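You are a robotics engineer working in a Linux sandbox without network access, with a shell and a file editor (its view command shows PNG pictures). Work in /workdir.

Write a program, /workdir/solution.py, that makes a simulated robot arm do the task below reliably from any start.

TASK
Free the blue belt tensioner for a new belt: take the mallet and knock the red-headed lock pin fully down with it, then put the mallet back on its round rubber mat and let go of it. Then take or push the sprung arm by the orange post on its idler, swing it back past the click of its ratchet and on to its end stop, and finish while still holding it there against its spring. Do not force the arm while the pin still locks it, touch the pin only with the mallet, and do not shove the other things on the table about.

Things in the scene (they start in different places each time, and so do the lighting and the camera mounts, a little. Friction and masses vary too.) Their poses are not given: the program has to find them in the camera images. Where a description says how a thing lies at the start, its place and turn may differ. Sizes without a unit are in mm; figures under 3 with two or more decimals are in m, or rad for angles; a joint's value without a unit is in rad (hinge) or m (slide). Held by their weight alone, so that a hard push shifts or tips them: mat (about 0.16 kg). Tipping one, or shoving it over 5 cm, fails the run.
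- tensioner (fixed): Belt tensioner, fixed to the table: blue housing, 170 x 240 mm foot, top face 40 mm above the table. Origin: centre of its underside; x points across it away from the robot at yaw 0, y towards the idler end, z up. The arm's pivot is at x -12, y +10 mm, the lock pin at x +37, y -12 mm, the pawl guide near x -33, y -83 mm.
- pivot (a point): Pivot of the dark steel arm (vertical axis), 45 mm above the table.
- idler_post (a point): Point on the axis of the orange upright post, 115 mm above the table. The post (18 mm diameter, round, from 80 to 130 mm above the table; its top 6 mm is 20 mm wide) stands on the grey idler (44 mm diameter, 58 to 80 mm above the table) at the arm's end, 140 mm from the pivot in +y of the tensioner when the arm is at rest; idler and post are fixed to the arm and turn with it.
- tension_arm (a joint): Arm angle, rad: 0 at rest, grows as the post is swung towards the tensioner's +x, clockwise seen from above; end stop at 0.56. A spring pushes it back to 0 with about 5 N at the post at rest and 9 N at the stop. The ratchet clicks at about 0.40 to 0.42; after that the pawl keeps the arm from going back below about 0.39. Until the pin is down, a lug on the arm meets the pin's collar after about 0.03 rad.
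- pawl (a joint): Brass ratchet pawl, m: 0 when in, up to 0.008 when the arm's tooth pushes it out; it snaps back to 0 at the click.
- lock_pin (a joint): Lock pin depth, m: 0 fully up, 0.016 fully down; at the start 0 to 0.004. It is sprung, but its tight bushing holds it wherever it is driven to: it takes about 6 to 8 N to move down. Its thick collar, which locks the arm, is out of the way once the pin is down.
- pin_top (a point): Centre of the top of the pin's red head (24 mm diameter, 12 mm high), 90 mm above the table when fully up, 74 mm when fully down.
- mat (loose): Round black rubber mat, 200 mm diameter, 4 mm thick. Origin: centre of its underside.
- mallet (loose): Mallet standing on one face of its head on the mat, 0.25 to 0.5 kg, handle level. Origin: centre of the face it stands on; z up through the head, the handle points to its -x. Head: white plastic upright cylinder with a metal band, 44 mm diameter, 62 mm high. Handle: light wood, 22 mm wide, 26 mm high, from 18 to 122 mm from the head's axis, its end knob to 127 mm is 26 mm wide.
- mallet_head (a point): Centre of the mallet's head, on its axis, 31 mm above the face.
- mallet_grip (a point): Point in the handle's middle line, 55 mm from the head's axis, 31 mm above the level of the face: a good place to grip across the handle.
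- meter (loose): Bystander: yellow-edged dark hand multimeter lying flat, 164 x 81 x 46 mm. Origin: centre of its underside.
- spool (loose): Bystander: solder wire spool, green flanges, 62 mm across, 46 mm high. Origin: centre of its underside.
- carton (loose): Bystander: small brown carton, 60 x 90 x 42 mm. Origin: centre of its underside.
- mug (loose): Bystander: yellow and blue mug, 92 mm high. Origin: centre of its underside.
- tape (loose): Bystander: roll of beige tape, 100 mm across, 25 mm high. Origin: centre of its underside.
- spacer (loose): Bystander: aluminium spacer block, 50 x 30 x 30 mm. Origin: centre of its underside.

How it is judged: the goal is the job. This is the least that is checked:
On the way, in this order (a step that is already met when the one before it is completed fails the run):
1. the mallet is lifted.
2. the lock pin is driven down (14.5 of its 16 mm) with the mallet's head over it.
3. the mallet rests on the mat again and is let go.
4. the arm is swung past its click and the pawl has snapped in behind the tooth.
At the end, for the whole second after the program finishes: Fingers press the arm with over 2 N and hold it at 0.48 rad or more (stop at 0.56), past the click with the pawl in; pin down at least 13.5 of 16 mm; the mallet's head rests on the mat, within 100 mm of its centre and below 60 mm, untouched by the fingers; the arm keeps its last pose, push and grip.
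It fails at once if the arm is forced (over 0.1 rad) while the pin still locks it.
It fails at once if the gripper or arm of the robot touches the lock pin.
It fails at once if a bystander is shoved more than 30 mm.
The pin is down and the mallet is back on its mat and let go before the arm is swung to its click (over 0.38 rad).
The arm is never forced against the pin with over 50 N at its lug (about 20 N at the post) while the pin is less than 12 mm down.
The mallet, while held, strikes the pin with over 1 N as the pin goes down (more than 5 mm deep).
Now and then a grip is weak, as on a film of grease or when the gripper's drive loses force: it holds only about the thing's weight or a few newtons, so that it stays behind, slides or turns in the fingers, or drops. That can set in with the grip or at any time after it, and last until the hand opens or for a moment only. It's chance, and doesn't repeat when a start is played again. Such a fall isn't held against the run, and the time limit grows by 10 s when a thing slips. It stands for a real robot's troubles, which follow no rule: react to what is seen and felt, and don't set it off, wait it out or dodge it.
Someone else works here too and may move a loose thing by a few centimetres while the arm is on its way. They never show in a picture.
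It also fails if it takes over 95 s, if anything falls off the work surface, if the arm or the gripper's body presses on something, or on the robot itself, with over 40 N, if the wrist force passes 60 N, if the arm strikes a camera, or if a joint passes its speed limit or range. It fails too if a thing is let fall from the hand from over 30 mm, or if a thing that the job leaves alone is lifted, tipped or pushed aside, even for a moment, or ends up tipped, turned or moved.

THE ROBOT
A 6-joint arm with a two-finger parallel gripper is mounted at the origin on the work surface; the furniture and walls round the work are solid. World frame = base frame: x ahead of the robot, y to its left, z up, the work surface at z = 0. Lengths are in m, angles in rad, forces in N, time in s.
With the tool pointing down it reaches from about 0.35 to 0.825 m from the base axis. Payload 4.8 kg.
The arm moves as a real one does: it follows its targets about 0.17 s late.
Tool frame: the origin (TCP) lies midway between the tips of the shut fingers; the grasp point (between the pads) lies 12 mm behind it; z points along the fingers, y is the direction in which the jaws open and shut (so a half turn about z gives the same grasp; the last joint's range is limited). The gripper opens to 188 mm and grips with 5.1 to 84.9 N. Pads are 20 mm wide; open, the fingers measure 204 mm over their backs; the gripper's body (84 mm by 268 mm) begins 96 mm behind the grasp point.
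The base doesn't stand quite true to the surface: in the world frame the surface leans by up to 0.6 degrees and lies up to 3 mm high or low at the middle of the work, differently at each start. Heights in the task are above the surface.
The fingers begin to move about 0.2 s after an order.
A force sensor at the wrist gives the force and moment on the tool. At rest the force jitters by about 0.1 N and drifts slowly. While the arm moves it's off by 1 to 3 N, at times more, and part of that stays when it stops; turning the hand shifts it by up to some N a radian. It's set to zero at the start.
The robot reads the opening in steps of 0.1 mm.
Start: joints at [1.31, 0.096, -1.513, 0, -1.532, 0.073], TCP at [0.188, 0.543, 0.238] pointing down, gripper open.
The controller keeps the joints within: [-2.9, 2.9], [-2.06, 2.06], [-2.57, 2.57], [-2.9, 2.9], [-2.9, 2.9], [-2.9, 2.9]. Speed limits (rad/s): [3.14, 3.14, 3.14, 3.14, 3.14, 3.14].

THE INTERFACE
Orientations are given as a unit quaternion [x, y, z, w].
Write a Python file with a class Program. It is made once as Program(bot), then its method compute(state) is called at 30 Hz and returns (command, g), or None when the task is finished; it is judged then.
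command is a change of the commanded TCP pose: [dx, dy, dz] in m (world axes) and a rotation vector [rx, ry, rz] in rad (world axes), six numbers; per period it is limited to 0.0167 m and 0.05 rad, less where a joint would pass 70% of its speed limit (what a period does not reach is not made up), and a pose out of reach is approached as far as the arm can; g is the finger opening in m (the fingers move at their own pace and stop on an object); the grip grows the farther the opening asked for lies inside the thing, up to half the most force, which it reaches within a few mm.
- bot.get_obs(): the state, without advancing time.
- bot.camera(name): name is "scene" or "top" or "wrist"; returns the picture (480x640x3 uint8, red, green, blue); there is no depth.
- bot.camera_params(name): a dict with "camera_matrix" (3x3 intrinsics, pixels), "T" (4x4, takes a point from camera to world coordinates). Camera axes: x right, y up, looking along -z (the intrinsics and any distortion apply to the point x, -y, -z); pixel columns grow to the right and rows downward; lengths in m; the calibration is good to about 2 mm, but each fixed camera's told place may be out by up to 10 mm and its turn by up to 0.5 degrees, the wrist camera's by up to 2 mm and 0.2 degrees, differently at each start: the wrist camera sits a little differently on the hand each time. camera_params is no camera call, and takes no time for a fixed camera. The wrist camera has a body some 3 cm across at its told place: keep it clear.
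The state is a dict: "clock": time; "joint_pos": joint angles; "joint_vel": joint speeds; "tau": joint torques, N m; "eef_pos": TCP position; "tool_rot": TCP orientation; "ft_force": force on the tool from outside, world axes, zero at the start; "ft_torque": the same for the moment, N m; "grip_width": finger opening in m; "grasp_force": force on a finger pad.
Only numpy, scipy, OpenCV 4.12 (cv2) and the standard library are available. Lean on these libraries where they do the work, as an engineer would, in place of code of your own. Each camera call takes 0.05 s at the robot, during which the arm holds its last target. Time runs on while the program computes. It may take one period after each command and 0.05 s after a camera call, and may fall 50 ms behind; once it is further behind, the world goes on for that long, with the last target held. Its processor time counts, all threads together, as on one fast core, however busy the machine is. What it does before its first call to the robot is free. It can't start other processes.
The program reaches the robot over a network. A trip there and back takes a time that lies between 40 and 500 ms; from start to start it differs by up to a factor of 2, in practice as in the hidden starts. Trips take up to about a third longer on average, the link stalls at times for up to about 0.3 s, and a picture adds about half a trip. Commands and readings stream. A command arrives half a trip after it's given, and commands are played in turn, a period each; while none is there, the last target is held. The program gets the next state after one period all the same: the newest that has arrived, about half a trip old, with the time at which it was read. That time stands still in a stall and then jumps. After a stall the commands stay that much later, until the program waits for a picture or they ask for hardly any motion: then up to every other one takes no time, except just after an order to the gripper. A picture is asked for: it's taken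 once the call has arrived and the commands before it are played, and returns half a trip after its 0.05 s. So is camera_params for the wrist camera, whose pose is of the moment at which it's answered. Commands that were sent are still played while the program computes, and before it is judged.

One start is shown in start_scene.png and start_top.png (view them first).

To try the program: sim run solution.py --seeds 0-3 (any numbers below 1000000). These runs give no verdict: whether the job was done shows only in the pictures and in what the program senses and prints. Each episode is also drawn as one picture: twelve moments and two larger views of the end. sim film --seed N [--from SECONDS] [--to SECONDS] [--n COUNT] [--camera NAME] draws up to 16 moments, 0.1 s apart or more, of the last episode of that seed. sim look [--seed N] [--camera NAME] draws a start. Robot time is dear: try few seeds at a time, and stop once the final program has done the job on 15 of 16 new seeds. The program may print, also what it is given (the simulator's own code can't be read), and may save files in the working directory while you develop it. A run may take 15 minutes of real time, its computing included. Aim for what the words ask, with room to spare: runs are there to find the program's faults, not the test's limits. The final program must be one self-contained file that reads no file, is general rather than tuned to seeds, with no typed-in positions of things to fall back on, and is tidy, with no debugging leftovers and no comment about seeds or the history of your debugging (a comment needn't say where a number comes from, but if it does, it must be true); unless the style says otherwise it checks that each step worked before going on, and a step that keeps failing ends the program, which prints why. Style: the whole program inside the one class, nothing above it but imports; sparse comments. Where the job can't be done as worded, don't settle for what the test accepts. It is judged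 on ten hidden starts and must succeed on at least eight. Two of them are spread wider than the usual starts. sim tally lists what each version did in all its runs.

View /workdir/start_scene.png

View /workdir/start_top.png

```bash
cd /workdir; ls -la; sim --help; sim run --help; sim look --help; sim film --help; nproc; python3 -c "import cv2,scipy,numpy;print(cv2.__version__,scipy.__version__,numpy.__version__)"
```

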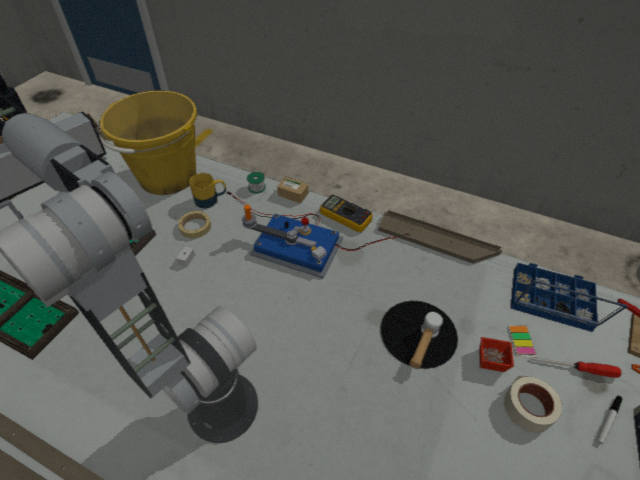

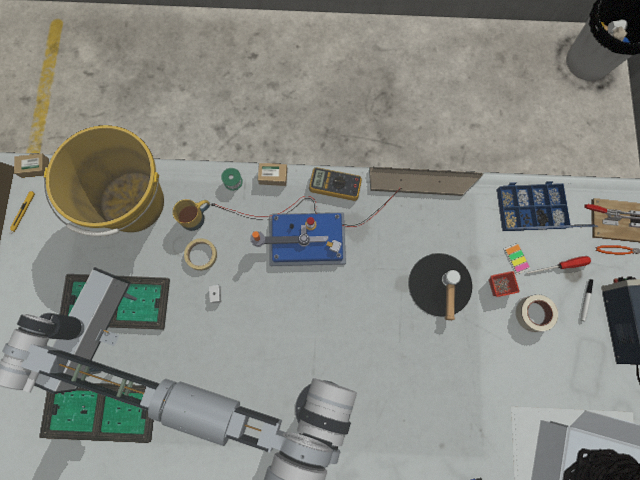

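```text
total 952
drwxr-xr-x  3 agent agent   4096 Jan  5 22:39 .
drwxr-xr-x 23 root  root    4096 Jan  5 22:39 ..
drwxr-xr-x  2 agent agent   4096 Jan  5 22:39 pics
-rw-r--r--  1 agent agent 472026 Jan  1  1970 start_scene.png
-rw-r--r--  1 agent agent 483380 Jan  1  1970 start_top.png
usage: sim [-h] {run,look,film,tally} ...

positional arguments:
  {run,look,film,tally}

options:
  -h, --help            show this help message and exit
usage: sim run [-h] [--seeds SEEDS] [--film] program

positional arguments:
  program

options:
  -h, --help     show this help message and exit
  --seeds SEEDS
  --film
usage: sim look [-h] [--seed SEED] [--camera CAMERA]

options:
  -h, --help       show this help message and exit
  --seed SEED
  --camera CAMERA
usage: sim film [-h] [--seed SEED] [--from START] [--to STOP] [--n N]
                [--camera CAMERA]

options:
  -h, --help       show this help message and exit
  --seed SEED
  --from START
  --to STOP
  --n N
  --camera CAMERA
4
4.12.0 1.16.1 2.3.5
```

```bash
cd /workdir; for s in 1 2 3 4 5 6; do sim look --seed $s --camera top; done; sim look --seed 1 --camera wrist; ls pics; sim tally
```

```text
picture: /workdir/pics/look_1.png
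picture: /workdir/pics/look_2.png
picture: /workdir/pics/look_3.png
picture: /workdir/pics/look_4.png
picture: /workdir/pics/look_5.png
picture: /workdir/pics/look_6.png
picture: /workdir/pics/look_7.png
look_1.png
look_2.png
look_3.png
look_4.png
look_5.png
look_6.png
look_7.png
no runs yet
```

```bash
cd /workdir; python3 -c "
import cv2,numpy as np
I=[cv2.imread(f'pics/look_{i}.png') for i in range(1,8)]
print([i.shape for i in I])
cv2.imwrite('m.png',np.vstack([np.hstack(I[0:2]),np.hstack(I[2:4]),np.hstack(I[4:6])]))"
```

View /workdir/m.png

View /workdir/pics/look_7.png

```text
[(480, 640, 3), (480, 640, 3), (480, 640, 3), (480, 640, 3), (480, 640, 3), (480, 640, 3), (480, 640, 3)]
```

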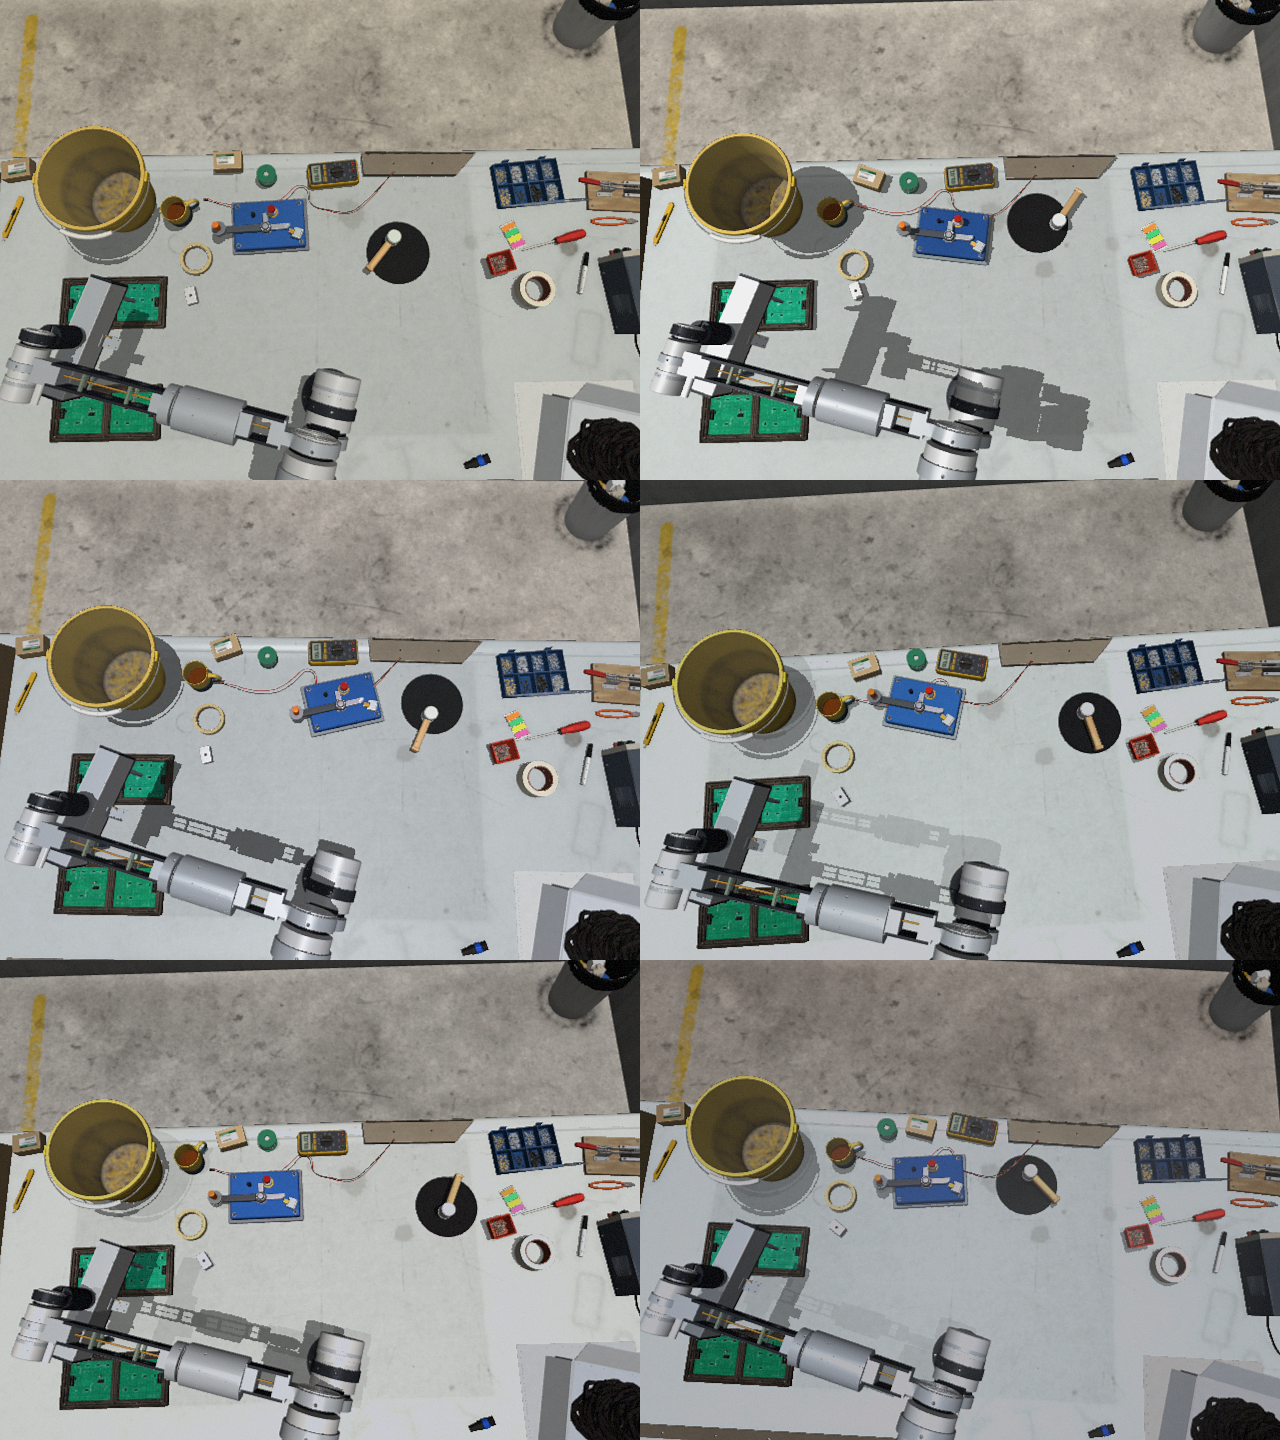

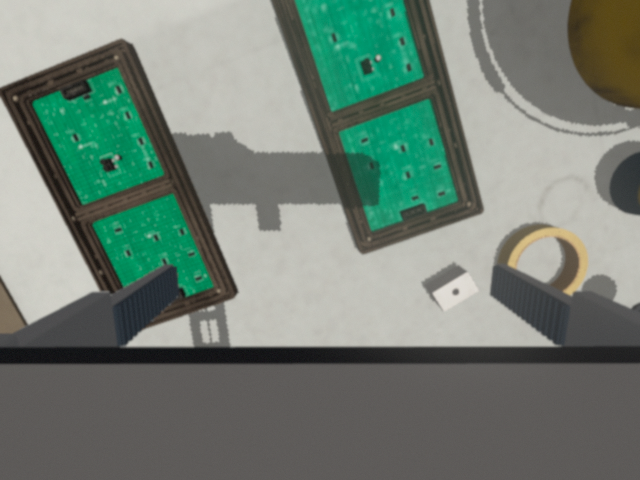

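```bash
cd /workdir; mkdir -p d; cat > p0.py <<'E'
import numpy as np, cv2, pickle
from scipy.spatial.transform import Rotation as R
class Program:
    def __init__(s,bot):
        s.bot=bot; s.n=0
        np.set_printoptions(precision=4,suppress=True)
    def compute(s,st):
        if s.n==0:
            print(st); print(R.from_quat(st['tool_rot']).as_matrix())
            D={}
            for c in ('top','scene','wrist'):
                p=s.bot.camera_params(c); print(c,p, s.bot.get_obs()['clock']); D[c]=(s.bot.camera(c),p); print(s.bot.get_obs()['clock'])
            pickle.dump(D,open('d/p0.pkl','wb'))
            T=np.eye(4);T[:3,:3]=R.from_quat(st['tool_rot']).as_matrix();T[:3,3]=st['eef_pos']
            print(np.linalg.inv(T)@p['T'])
        s.n+=1
        print(s.n,round(st['clock'],3),st['eef_pos'],st['joint_pos'],st['ft_force'])
        if s.n>45: return None
        return ([0,0,0.005,0,0,-0.02] if s.n<=15 else [0]*6),0.188
E
sim run p0.py --seeds 0
```

```text
seed 0: ran (4.93 s)
  peaks (forces smoothed over 0.04 s; joint_speed as a share of its limit): {'wrist_N': 3.55, 'joint_speed': 0.19}
  printed:
    {'clock': 0.0, 'joint_pos': array([ 1.3097,  0.1009, -1.5195,  0.0045, -1.5286,  0.0733]), 'joint_vel': array([ 0.0015, -0.0087,  0.006 , -0.0041, -0.0008, -0.0007]), 'tau': array([ -0.012 , -22.6067,  19.5892,  -1.234 ,  -0.2903,   0.0072]), 'eef_pos': array([0.1866, 0.5424, 0.2322]), 'tool_rot': array([ 0.815 ,  0.5795, -0.0043,  0.0006]), 'ft_force': array([0., 0., 0.]), 'ft_torque': array([-0.0001, -0.0008,  0.0005]), 'grasp_force': 0.0, 'grip_width': 0.188136}
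    [[ 0.3283  0.9445 -0.0063]
     [ 0.9445 -0.3283 -0.006 ]
     [-0.0078 -0.0039 -1.    ]]
    top {'camera_matrix': array([[489.1754,   0.    , 318.7534],
           [  0.    , 489.1754, 238.7445],
           [  0.    ,   0.    ,   1.    ]]), 'T': array([[-0.0063,  0.9767, -0.2147,  0.1759],
           [-1.    , -0.0072, -0.0033,  0.0382],
           [-0.0048,  0.2147,  0.9767,  1.528 ],
           [ 0.    ,  0.    ,  0.    ,  1.    ]])} 0.0
    0.3917
    scene {'camera_matrix': array([[442.2914,   0.    , 311.849 ],
           [  0.    , 442.2914, 238.527 ],
           [  0.    ,   0.    ,   1.    ]]), 'T': array([[ 0.4553,  0.6781, -0.5769, -0.2538],
           [-0.8898,  0.3238, -0.3217, -0.3848],
           [-0.0313,  0.6598,  0.7508,  1.0233],
           [ 0.    ,  0.    ,  0.    ,  1.    ]])} 0.3917
    0.925
    wrist {'camera_matrix': array([[349.9629,   0.    , 318.6968],
           [  0.    , 349.9629, 239.8608],
           [  0.    ,   0.    ,   1.    ]]), 'T': array([[ 0.9448,  0.3193,  0.0741,  0.199 ],
           [-0.3277,  0.9223,  0.205 ,  0.6096],
           [-0.0029, -0.218 ,  0.9759,  0.4342],
           [ 0.    ,  0.    ,  0.    ,  1.    ]])} 1.2667
    1.7917
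    [[ 0.0006  0.9776  0.2104  0.066 ]
     [ 1.     -0.0004 -0.0012 -0.0111]
     [-0.001   0.2104 -0.9776 -0.2025]
     [ 0.      0.      0.      1.    ]]
    1 0.0 [0.1866 0.5424 0.2322] [ 1.3097  0.1009 -1.5195  0.0045 -1.5286  0.0733] [0. 0. 0.]
    2 1.825 [0.1865 0.5423 0.2318] [ 1.3097  0.1013 -1.5199  0.0046 -1.5286  0.0733] [ 0.2863  0.3023 -1.7343]
    3 1.858 [0.1865 0.5423 0.2318] [ 1.3097  0.1012 -1.5199  0.0046 -1.5286  0.0733] [ 0.2016  0.1701 -1.7841]
    4 1.9 [0.1865 0.5423 0.2318] [ 1.3097  0.1012 -1.5199  0.0046 -1.5286  0.0733] [ 0.3313  0.385  -1.8681]
    5 1.933 [0.1865 0.5423 0.2318] [ 1.3097  0.1013 -1.5199  0.0046 -1.5286  0.0733] [ 0.3612  0.3414 -1.8122]
    6 1.958 [0.1865 0.5423 0.2318] [ 1.3097  0.1012 -1.5199  0.0046 -1.5286  0.0733] [ 0.3332  0.2457 -1.7992]
    7 2.0 [0.1865 0.5423 0.2318] [ 1.3097  0.1013 -1.5199  0.0046 -1.5286  0.0733] [ 0.2856  0.2521 -1.765 ]
    8 2.033 [0.1865 0.5423 0.2318] [ 1.3097  0.1013 -1.5199  0.0046 -1.5286  0.0733] [ 0.3305  0.4009 -1.9035]
    9 2.067 [0.1865 0.5423 0.2318] [ 1.3097  0.1012 -1.5199  0.0046 -1.5286  0.0733] [ 0.3279  0.2619 -1.9356]
    10 2.1 [0.1865 0.5423 0.2318] [ 1.3097  0.1012 -1.5199  0.0046 -1.5286  0.0733] [ 0.264   0.3202 -1.8356]
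    11 2.133 [0.1865 0.5423 0.2318] [ 1.3097  0.1013 -1.5199  0.0046 -1.5286  0.0733] [ 0.2594  0.3644 -1.9109]
    12 2.158 [0.1865 0.5423 0.2318] [ 1.3097  0.1013 -1.5199  0.0046 -1.5286  0.0733] [ 0.1901  0.4316 -1.9861]
    13 2.183 [0.1865 0.5423 0.2318] [ 1.3097  0.1012 -1.5199  0.0046 -1.5286  0.0733] [ 0.1667  0.4596 -1.8968]
    14 2.225 [0.1864 0.542  0.2319] [ 1.3097  0.1014 -1.5196  0.0047 -1.5298  0.0747] [-0.0338  0.5632 -2.8599]
    15 2.267 [0.1861 0.5412 0.2334] [ 1.3097  0.1017 -1.5164  0.0048 -1.5353  0.0839] [-0.4302  0.3853 -3.9562]
    16 2.3 [0.1862 0.5413 0.2365] [ 1.3097  0.1014 -1.5109  0.0046 -1.5411  0.0955] [-0.0821  0.8533 -2.4296]
    17 2.333 [0.1863 0.5417 0.2405] [ 1.3097  0.1012 -1.5037  0.0046 -1.5475  0.1093] [ 0.3699  1.378  -1.7631]
    18 2.358 [0.1864 0.542  0.2436] [ 1.3097  0.1013 -1.4979  0.0046 -1.5528  0.1209] [-0.5102  0.7504 -2.4415]
    19 2.4 [0.1865 0.5421 0.2488] [ 1.3097  0.1013 -1.4882  0.0046 -1.5624  0.1415] [ 0.105   0.2112 -2.9365]
    20 2.425 [0.1865 0.5422 0.252 ] [ 1.3097  0.1013 -1.4822  0.0046 -1.5683  0.1542] [ 0.049   0.3734 -2.7033]
    21 2.467 [0.1865 0.5424 0.2577] [ 1.3097  0.1013 -1.4716  0.0047 -1.5786  0.1762] [-0.0385  0.7369 -2.0217]
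    22 2.492 [0.1865 0.5424 0.2612] [ 1.3097  0.1013 -1.4651  0.0046 -1.585   0.1899] [-0.8293  0.2657 -2.8618]
    23 2.533 [0.1865 0.5425 0.2673] [ 1.3097  0.1013 -1.4537  0.0046 -1.5959  0.2133] [-2.0411  0.0246 -1.6995]
    24 2.558 [0.1865 0.5425 0.2711] [ 1.3097  0.1013 -1.4467  0.0046 -1.6027  0.2277] [-0.0523  0.3156 -1.4883]
    25 2.592 [0.1866 0.5426 0.2763] [ 1.3097  0.1013 -1.437   0.0046 -1.6117  0.2471] [-0.6783  0.1087 -1.8868]
    26 2.633 [0.1866 0.5427 0.2829] [ 1.3097  0.1013 -1.4247  0.0046 -1.6232  0.2719] [ 0.2037 -0.0268 -2.0885]
    27 2.667 [0.1866 0.5427 0.2883] [ 1.3097  0.1013 -1.4146  0.0046 -1.6325  0.2918] [ 0.0522  0.4565 -2.2967]
    28 2.7 [0.1866 0.5428 0.2937] [ 1.3097  0.1012 -1.4045  0.0046 -1.6415  0.3115] [-0.0887  0.8899 -2.3414]
    29 2.725 [0.1867 0.5429 0.2976] [ 1.3097  0.101  -1.3975  0.0045 -1.6473  0.3253] [ 0.821   0.9044 -1.846 ]
    30 2.767 [0.1867 0.5432 0.3025] [ 1.3097  0.101  -1.3883  0.0045 -1.6548  0.3459] [ 1.0224  1.5202 -0.8763]
    31 2.792 [0.1868 0.5432 0.3045] [ 1.3097  0.1011 -1.3845  0.0045 -1.6582  0.3535] [ 0.4657  0.7327 -1.1816]
    32 2.833 [0.1868 0.5429 0.3067] [ 1.3098  0.1013 -1.38    0.0041 -1.6628  0.3611] [ 0.1171  0.3424 -1.1974]
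    33 2.867 [0.187  0.5428 0.3081] [ 1.3097  0.1016 -1.3773  0.0036 -1.6653  0.3657] [ 0.1147 -0.207  -1.2647]
    34 2.892 [0.1872 0.5428 0.3089] [ 1.3097  0.1019 -1.3756  0.0031 -1.6667  0.368 ] [ 0.3613 -0.3716 -1.2918]
    35 2.925 [0.1873 0.5428 0.3097] [ 1.3097  0.1021 -1.3739  0.0027 -1.6682  0.3701] [ 0.7905  0.1355 -1.7672]
    36 2.967 [0.1875 0.5428 0.3105] [ 1.3097  0.1023 -1.3722  0.0023 -1.6695  0.3717] [ 0.4538  0.4638 -1.3306]
    37 3.0 [0.1876 0.5428 0.311 ] [ 1.3097  0.1024 -1.3712  0.002  -1.6702  0.3725] [ 0.1792 -0.187  -1.6387]
    38 3.025 [0.1877 0.5429 0.3113] [ 1.3097  0.1024 -1.3706  0.0018 -1.6706  0.3729] [ 0.3019  0.027  -1.4742]
    39 3.067 [0.1878 0.5429 0.3118] [ 1.3097  0.1025 -1.3697  0.0015 -1.6711  0.3732] [ 0.51    0.5161 -1.8645]
    40 3.1 [0.188 0.543 0.312] [ 1.3097  0.1025 -1.3691  0.0013 -1.6714  0.3734] [ 0.7157  0.6244 -1.8425]
    41 3.133 [0.188  0.543  0.3123] [ 1.3097  0.1025 -1.3687  0.0011 -1.6716  0.3735] [ 0.4281  0.2947 -2.075 ]
    42 3.158 [0.1881 0.543  0.3124] [ 1.3097  0.1026 -1.3684  0.001  -1.6717  0.3735] [ 0.3507  0.174  -2.2222]
    43 3.183 [0.1881 0.5431 0.3126] [ 1.3097  0.1026 -1.3682  0.0009 -1.6719  0.3735] [ 0.4335  0.0895 -2.1163]
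    44 3.225 [0.1882 0.5431 0.3127] [ 1.3097  0.1026 -1.3678  0.0007 -1.672   0.3735] [ 0.4748 -0.0344 -1.8703]
    45 3.267 [0.1882 0.5431 0.3129] [ 1.3097  0.1026 -1.3675  0.0006 -1.6721  0.3735] [ 0.5233  0.2129 -1.7663]
    46 3.3 [0.1883 0.5431 0.313 ] [ 1.3097  0.1026 -1.3674  0.0005 -1.6722  0.3735] [ 0.4263  0.1583 -1.9428]
seed 0 drawn, picture: /workdir/pics/film_1_0.png
1 run
```

```bash
cd /workdir; for s in $(seq 7 30); do sim look --seed $s --camera top >/dev/null; done; python3 -c "
import cv2,numpy as np
ids=list(range(1,7))+list(range(8,32))
I=[cv2.imread(f'pics/look_{i}.png')[130:340,130:530] for i in ids]
for k,i in enumerate(I): cv2.putText(i,str(k+1),(3,200),0,.6,(0,0,255),2)
cv2.imwrite('m.png',np.vstack([np.hstack(I[k:k+4]) for k in range(6,30,4)]))"
```

View /workdir/m.png

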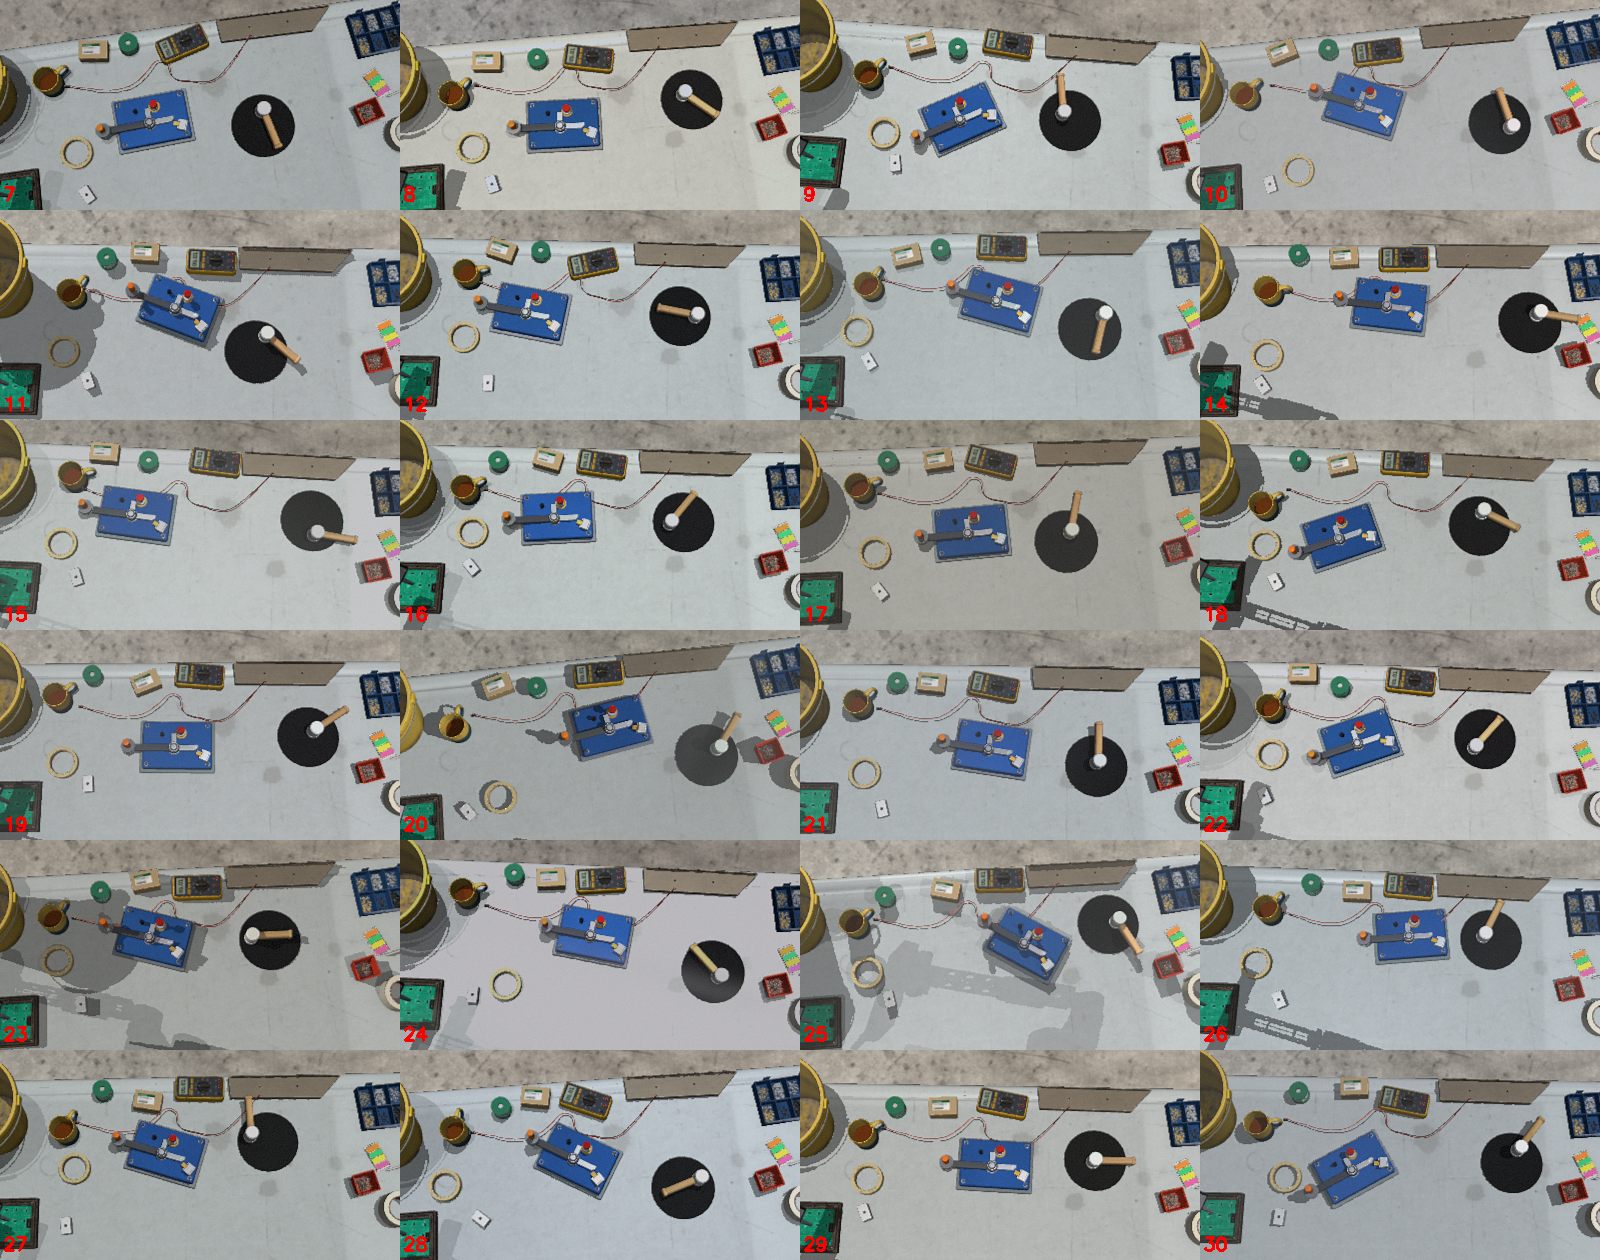

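```bash
cd /workdir; cat > base.py <<'E'
import numpy as np, cv2, pickle
from scipy.spatial.transform import Rotation as R
class Program:
    def __init__(s,bot):
        s.bot=bot; s.g=0.188; s.job=None; s.log=[]; s.pics=[]
        np.set_printoptions(precision=4,suppress=True,linewidth=200)
    def compute(s,st):
        s.st=st
        if s.job is None:
            s.p=np.array(st['eef_pos']); s.r=R.from_quat(st['tool_rot']); s.job=s.main()
        c=next(s.job,None)
        s.log.append(dict(st,cmd=s.p.copy(),g=s.g))
        if c is None:
            pickle.dump((s.log,s.pics),open('d/%s.pkl'%s.tag,'wb')); print(s.tag); return None
        return c,s.g
    def down(s,yaw): return R.from_euler('z',yaw)*R.from_euler('x',np.pi)
    def move(s,p,yaw,v=.3):
        p0=s.p.copy(); r0=s.r; d=np.array(p)-p0; w=(s.down(yaw)*r0.inv()).as_rotvec()
        n=int(30*max(1.6*np.linalg.norm(d)/v,1.6*np.linalg.norm(w)/1.3,.4))
        u=np.diff((1-np.cos(np.linspace(0,np.pi,n+1)))/2)
        for k in u:
            s.p=s.p+d*k
            yield np.r_[d*k,w*k]
        s.r=s.down(yaw)
    def wait(s,t):
        for _ in range(int(t*30)): yield np.zeros(6)
    def snap(s,c):
        im=s.bot.camera(c); p=s.bot.camera_params(c); o=s.bot.get_obs(); s.pics.append((c,im,p,o)); print(c,o['clock'],o['eef_pos'],s.p,o['joint_pos']); return im,p
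    def back(s,p,uv,z):
        d=np.linalg.solve(p['camera_matrix'],[uv[0],uv[1],1])*[1,-1,-1]; d=p['T'][:3,:3]@d; o=p['T'][:3,3]
        return o+d*(z-o[2])/d[2]
E
cat base.py > p1.py; cat >> p1.py <<'E'
    def main(s):
        im,p=s.snap('top'); s.tag='p1_%d'%(im.sum()%1000)
        h=cv2.cvtColor(im,cv2.COLOR_RGB2HSV)
        b=cv2.blur(cv2.inRange(h,(100,110,90),(120,255,255)).astype('f4'),(75,55)); t=s.back(p,cv2.minMaxLoc(b)[3],.04)
        k=np.zeros((81,81),'f4'); cv2.circle(k,(40,40),40,1,-1); cv2.circle(k,(40,40),31,-1,-1); k[k>0]/=(k>0).sum(); k[k<0]/=(k<0).sum()
        f=cv2.filter2D(h[...,2].astype('f4'),-1,k); f[:190]=0; f[320:]=0; f[:,:350]=0; f[:,490:]=0
        m=s.back(p,cv2.minMaxLoc(f)[3],0); print(t,m)
        yield from s.move([.4,.3,.26],.6,.4)
        yield from s.move([t[0]-.06,t[1]+.04,.2],0,.4); yield from s.wait(1); s.snap('wrist')
        yield from s.move([t[0]-.08,t[1]-.08,.17],0); yield from s.wait(1); s.snap('wrist')
        a=np.arctan2(m[1],m[0]); e=np.array([np.cos(a),np.sin(a),0])
        yield from s.move(m-.07*e+[0,0,.19],a); yield from s.wait(1); s.snap('wrist')
        s.g=.08
        yield from s.move(m-.04*e+[0,0,.10],a); yield from s.wait(1); s.snap('wrist'); s.snap('scene'); s.snap('top')
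E
sim run p1.py --seeds 0,20
```

```text
seed 0: ran (14.5 s)
  peaks (forces smoothed over 0.04 s; joint_speed as a share of its limit): {'wrist_N': 4.38, 'joint_speed': 0.23}
  printed:
    top 0.3917 [0.1865 0.5424 0.232 ] [0.1866 0.5424 0.2322] [ 1.3098  0.1011 -1.5197  0.0045 -1.5286  0.0733]
    [0.5217 0.0861 0.04  ] [ 0.5093 -0.1843  0.    ]
    wrist 4.2917 [0.4636 0.1268 0.2063] [0.4617 0.1261 0.2   ] [ 0.3593 -0.1505 -1.816  -0.0065 -1.4703  0.3596]
    wrist 6.8333 [0.4435 0.007  0.1762] [0.4417 0.0061 0.17  ] [ 0.1139 -0.2428 -1.9513 -0.0042 -1.4259  0.1139]
    wrist 9.575 [ 0.4453 -0.1596  0.1962] [ 0.4435 -0.1605  0.19  ] [-0.2518 -0.1692 -1.8511 -0.0047 -1.4524  0.095 ]
    wrist 11.9583 [ 0.4738 -0.1699  0.1062] [ 0.4717 -0.1707  0.1   ] [-0.2577 -0.0401 -1.9033 -0.0047 -1.2703  0.0901]
    scene 12.5 [ 0.4736 -0.1699  0.1062] [ 0.4717 -0.1707  0.1   ] [-0.2577 -0.0401 -1.9033 -0.0047 -1.271   0.0901]
    top 13.0417 [ 0.4736 -0.1699  0.1062] [ 0.4717 -0.1707  0.1   ] [-0.2577 -0.0401 -1.9034 -0.0047 -1.271   0.0901]
    p1_525
seed 20: ran (14.29 s)
  peaks (forces smoothed over 0.04 s; joint_speed as a share of its limit): {'wrist_N': 3.56, 'joint_speed': 0.27}
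  printed:
    top 0.3167 [0.1882 0.5447 0.2354] [0.1882 0.5446 0.2353] [ 1.3079  0.1013 -1.5131  0.0046 -1.5282  0.0732]
    [ 0.5139 -0.0716  0.04  ] [ 0.4004 -0.3647  0.    ]
    wrist 4.625 [ 0.4538 -0.033   0.2027] [ 0.4539 -0.0316  0.2   ] [ 0.0234 -0.2131 -1.8769 -0.0046 -1.4773  0.0214]
    wrist 7.0167 [ 0.4342 -0.1529  0.1731] [ 0.4339 -0.1516  0.17  ] [-0.2443 -0.1907 -1.9132 -0.0041 -1.4166 -0.2462]
    wrist 9.7333 [ 0.3488 -0.319   0.1931] [ 0.3486 -0.3176  0.19  ] [-0.6483 -0.1631 -1.8516 -0.0047 -1.4521  0.0888]
    wrist 11.95 [ 0.371  -0.3391  0.1031] [ 0.3708 -0.3378  0.1   ] [-0.6537 -0.0326 -1.9022 -0.0047 -1.2711  0.0841]
    scene 12.4083 [ 0.371  -0.3391  0.1031] [ 0.3708 -0.3378  0.1   ] [-0.6538 -0.0327 -1.9022 -0.0047 -1.2711  0.0841]
    top 12.8583 [ 0.3711 -0.3391  0.1031] [ 0.3708 -0.3378  0.1   ] [-0.6538 -0.0327 -1.9021 -0.0047 -1.2711  0.0841]
    p1_569
seed 0 drawn, picture: /workdir/pics/film_3_0.png
seed 20 drawn, picture: /workdir/pics/film_3_20.png
2 run
```

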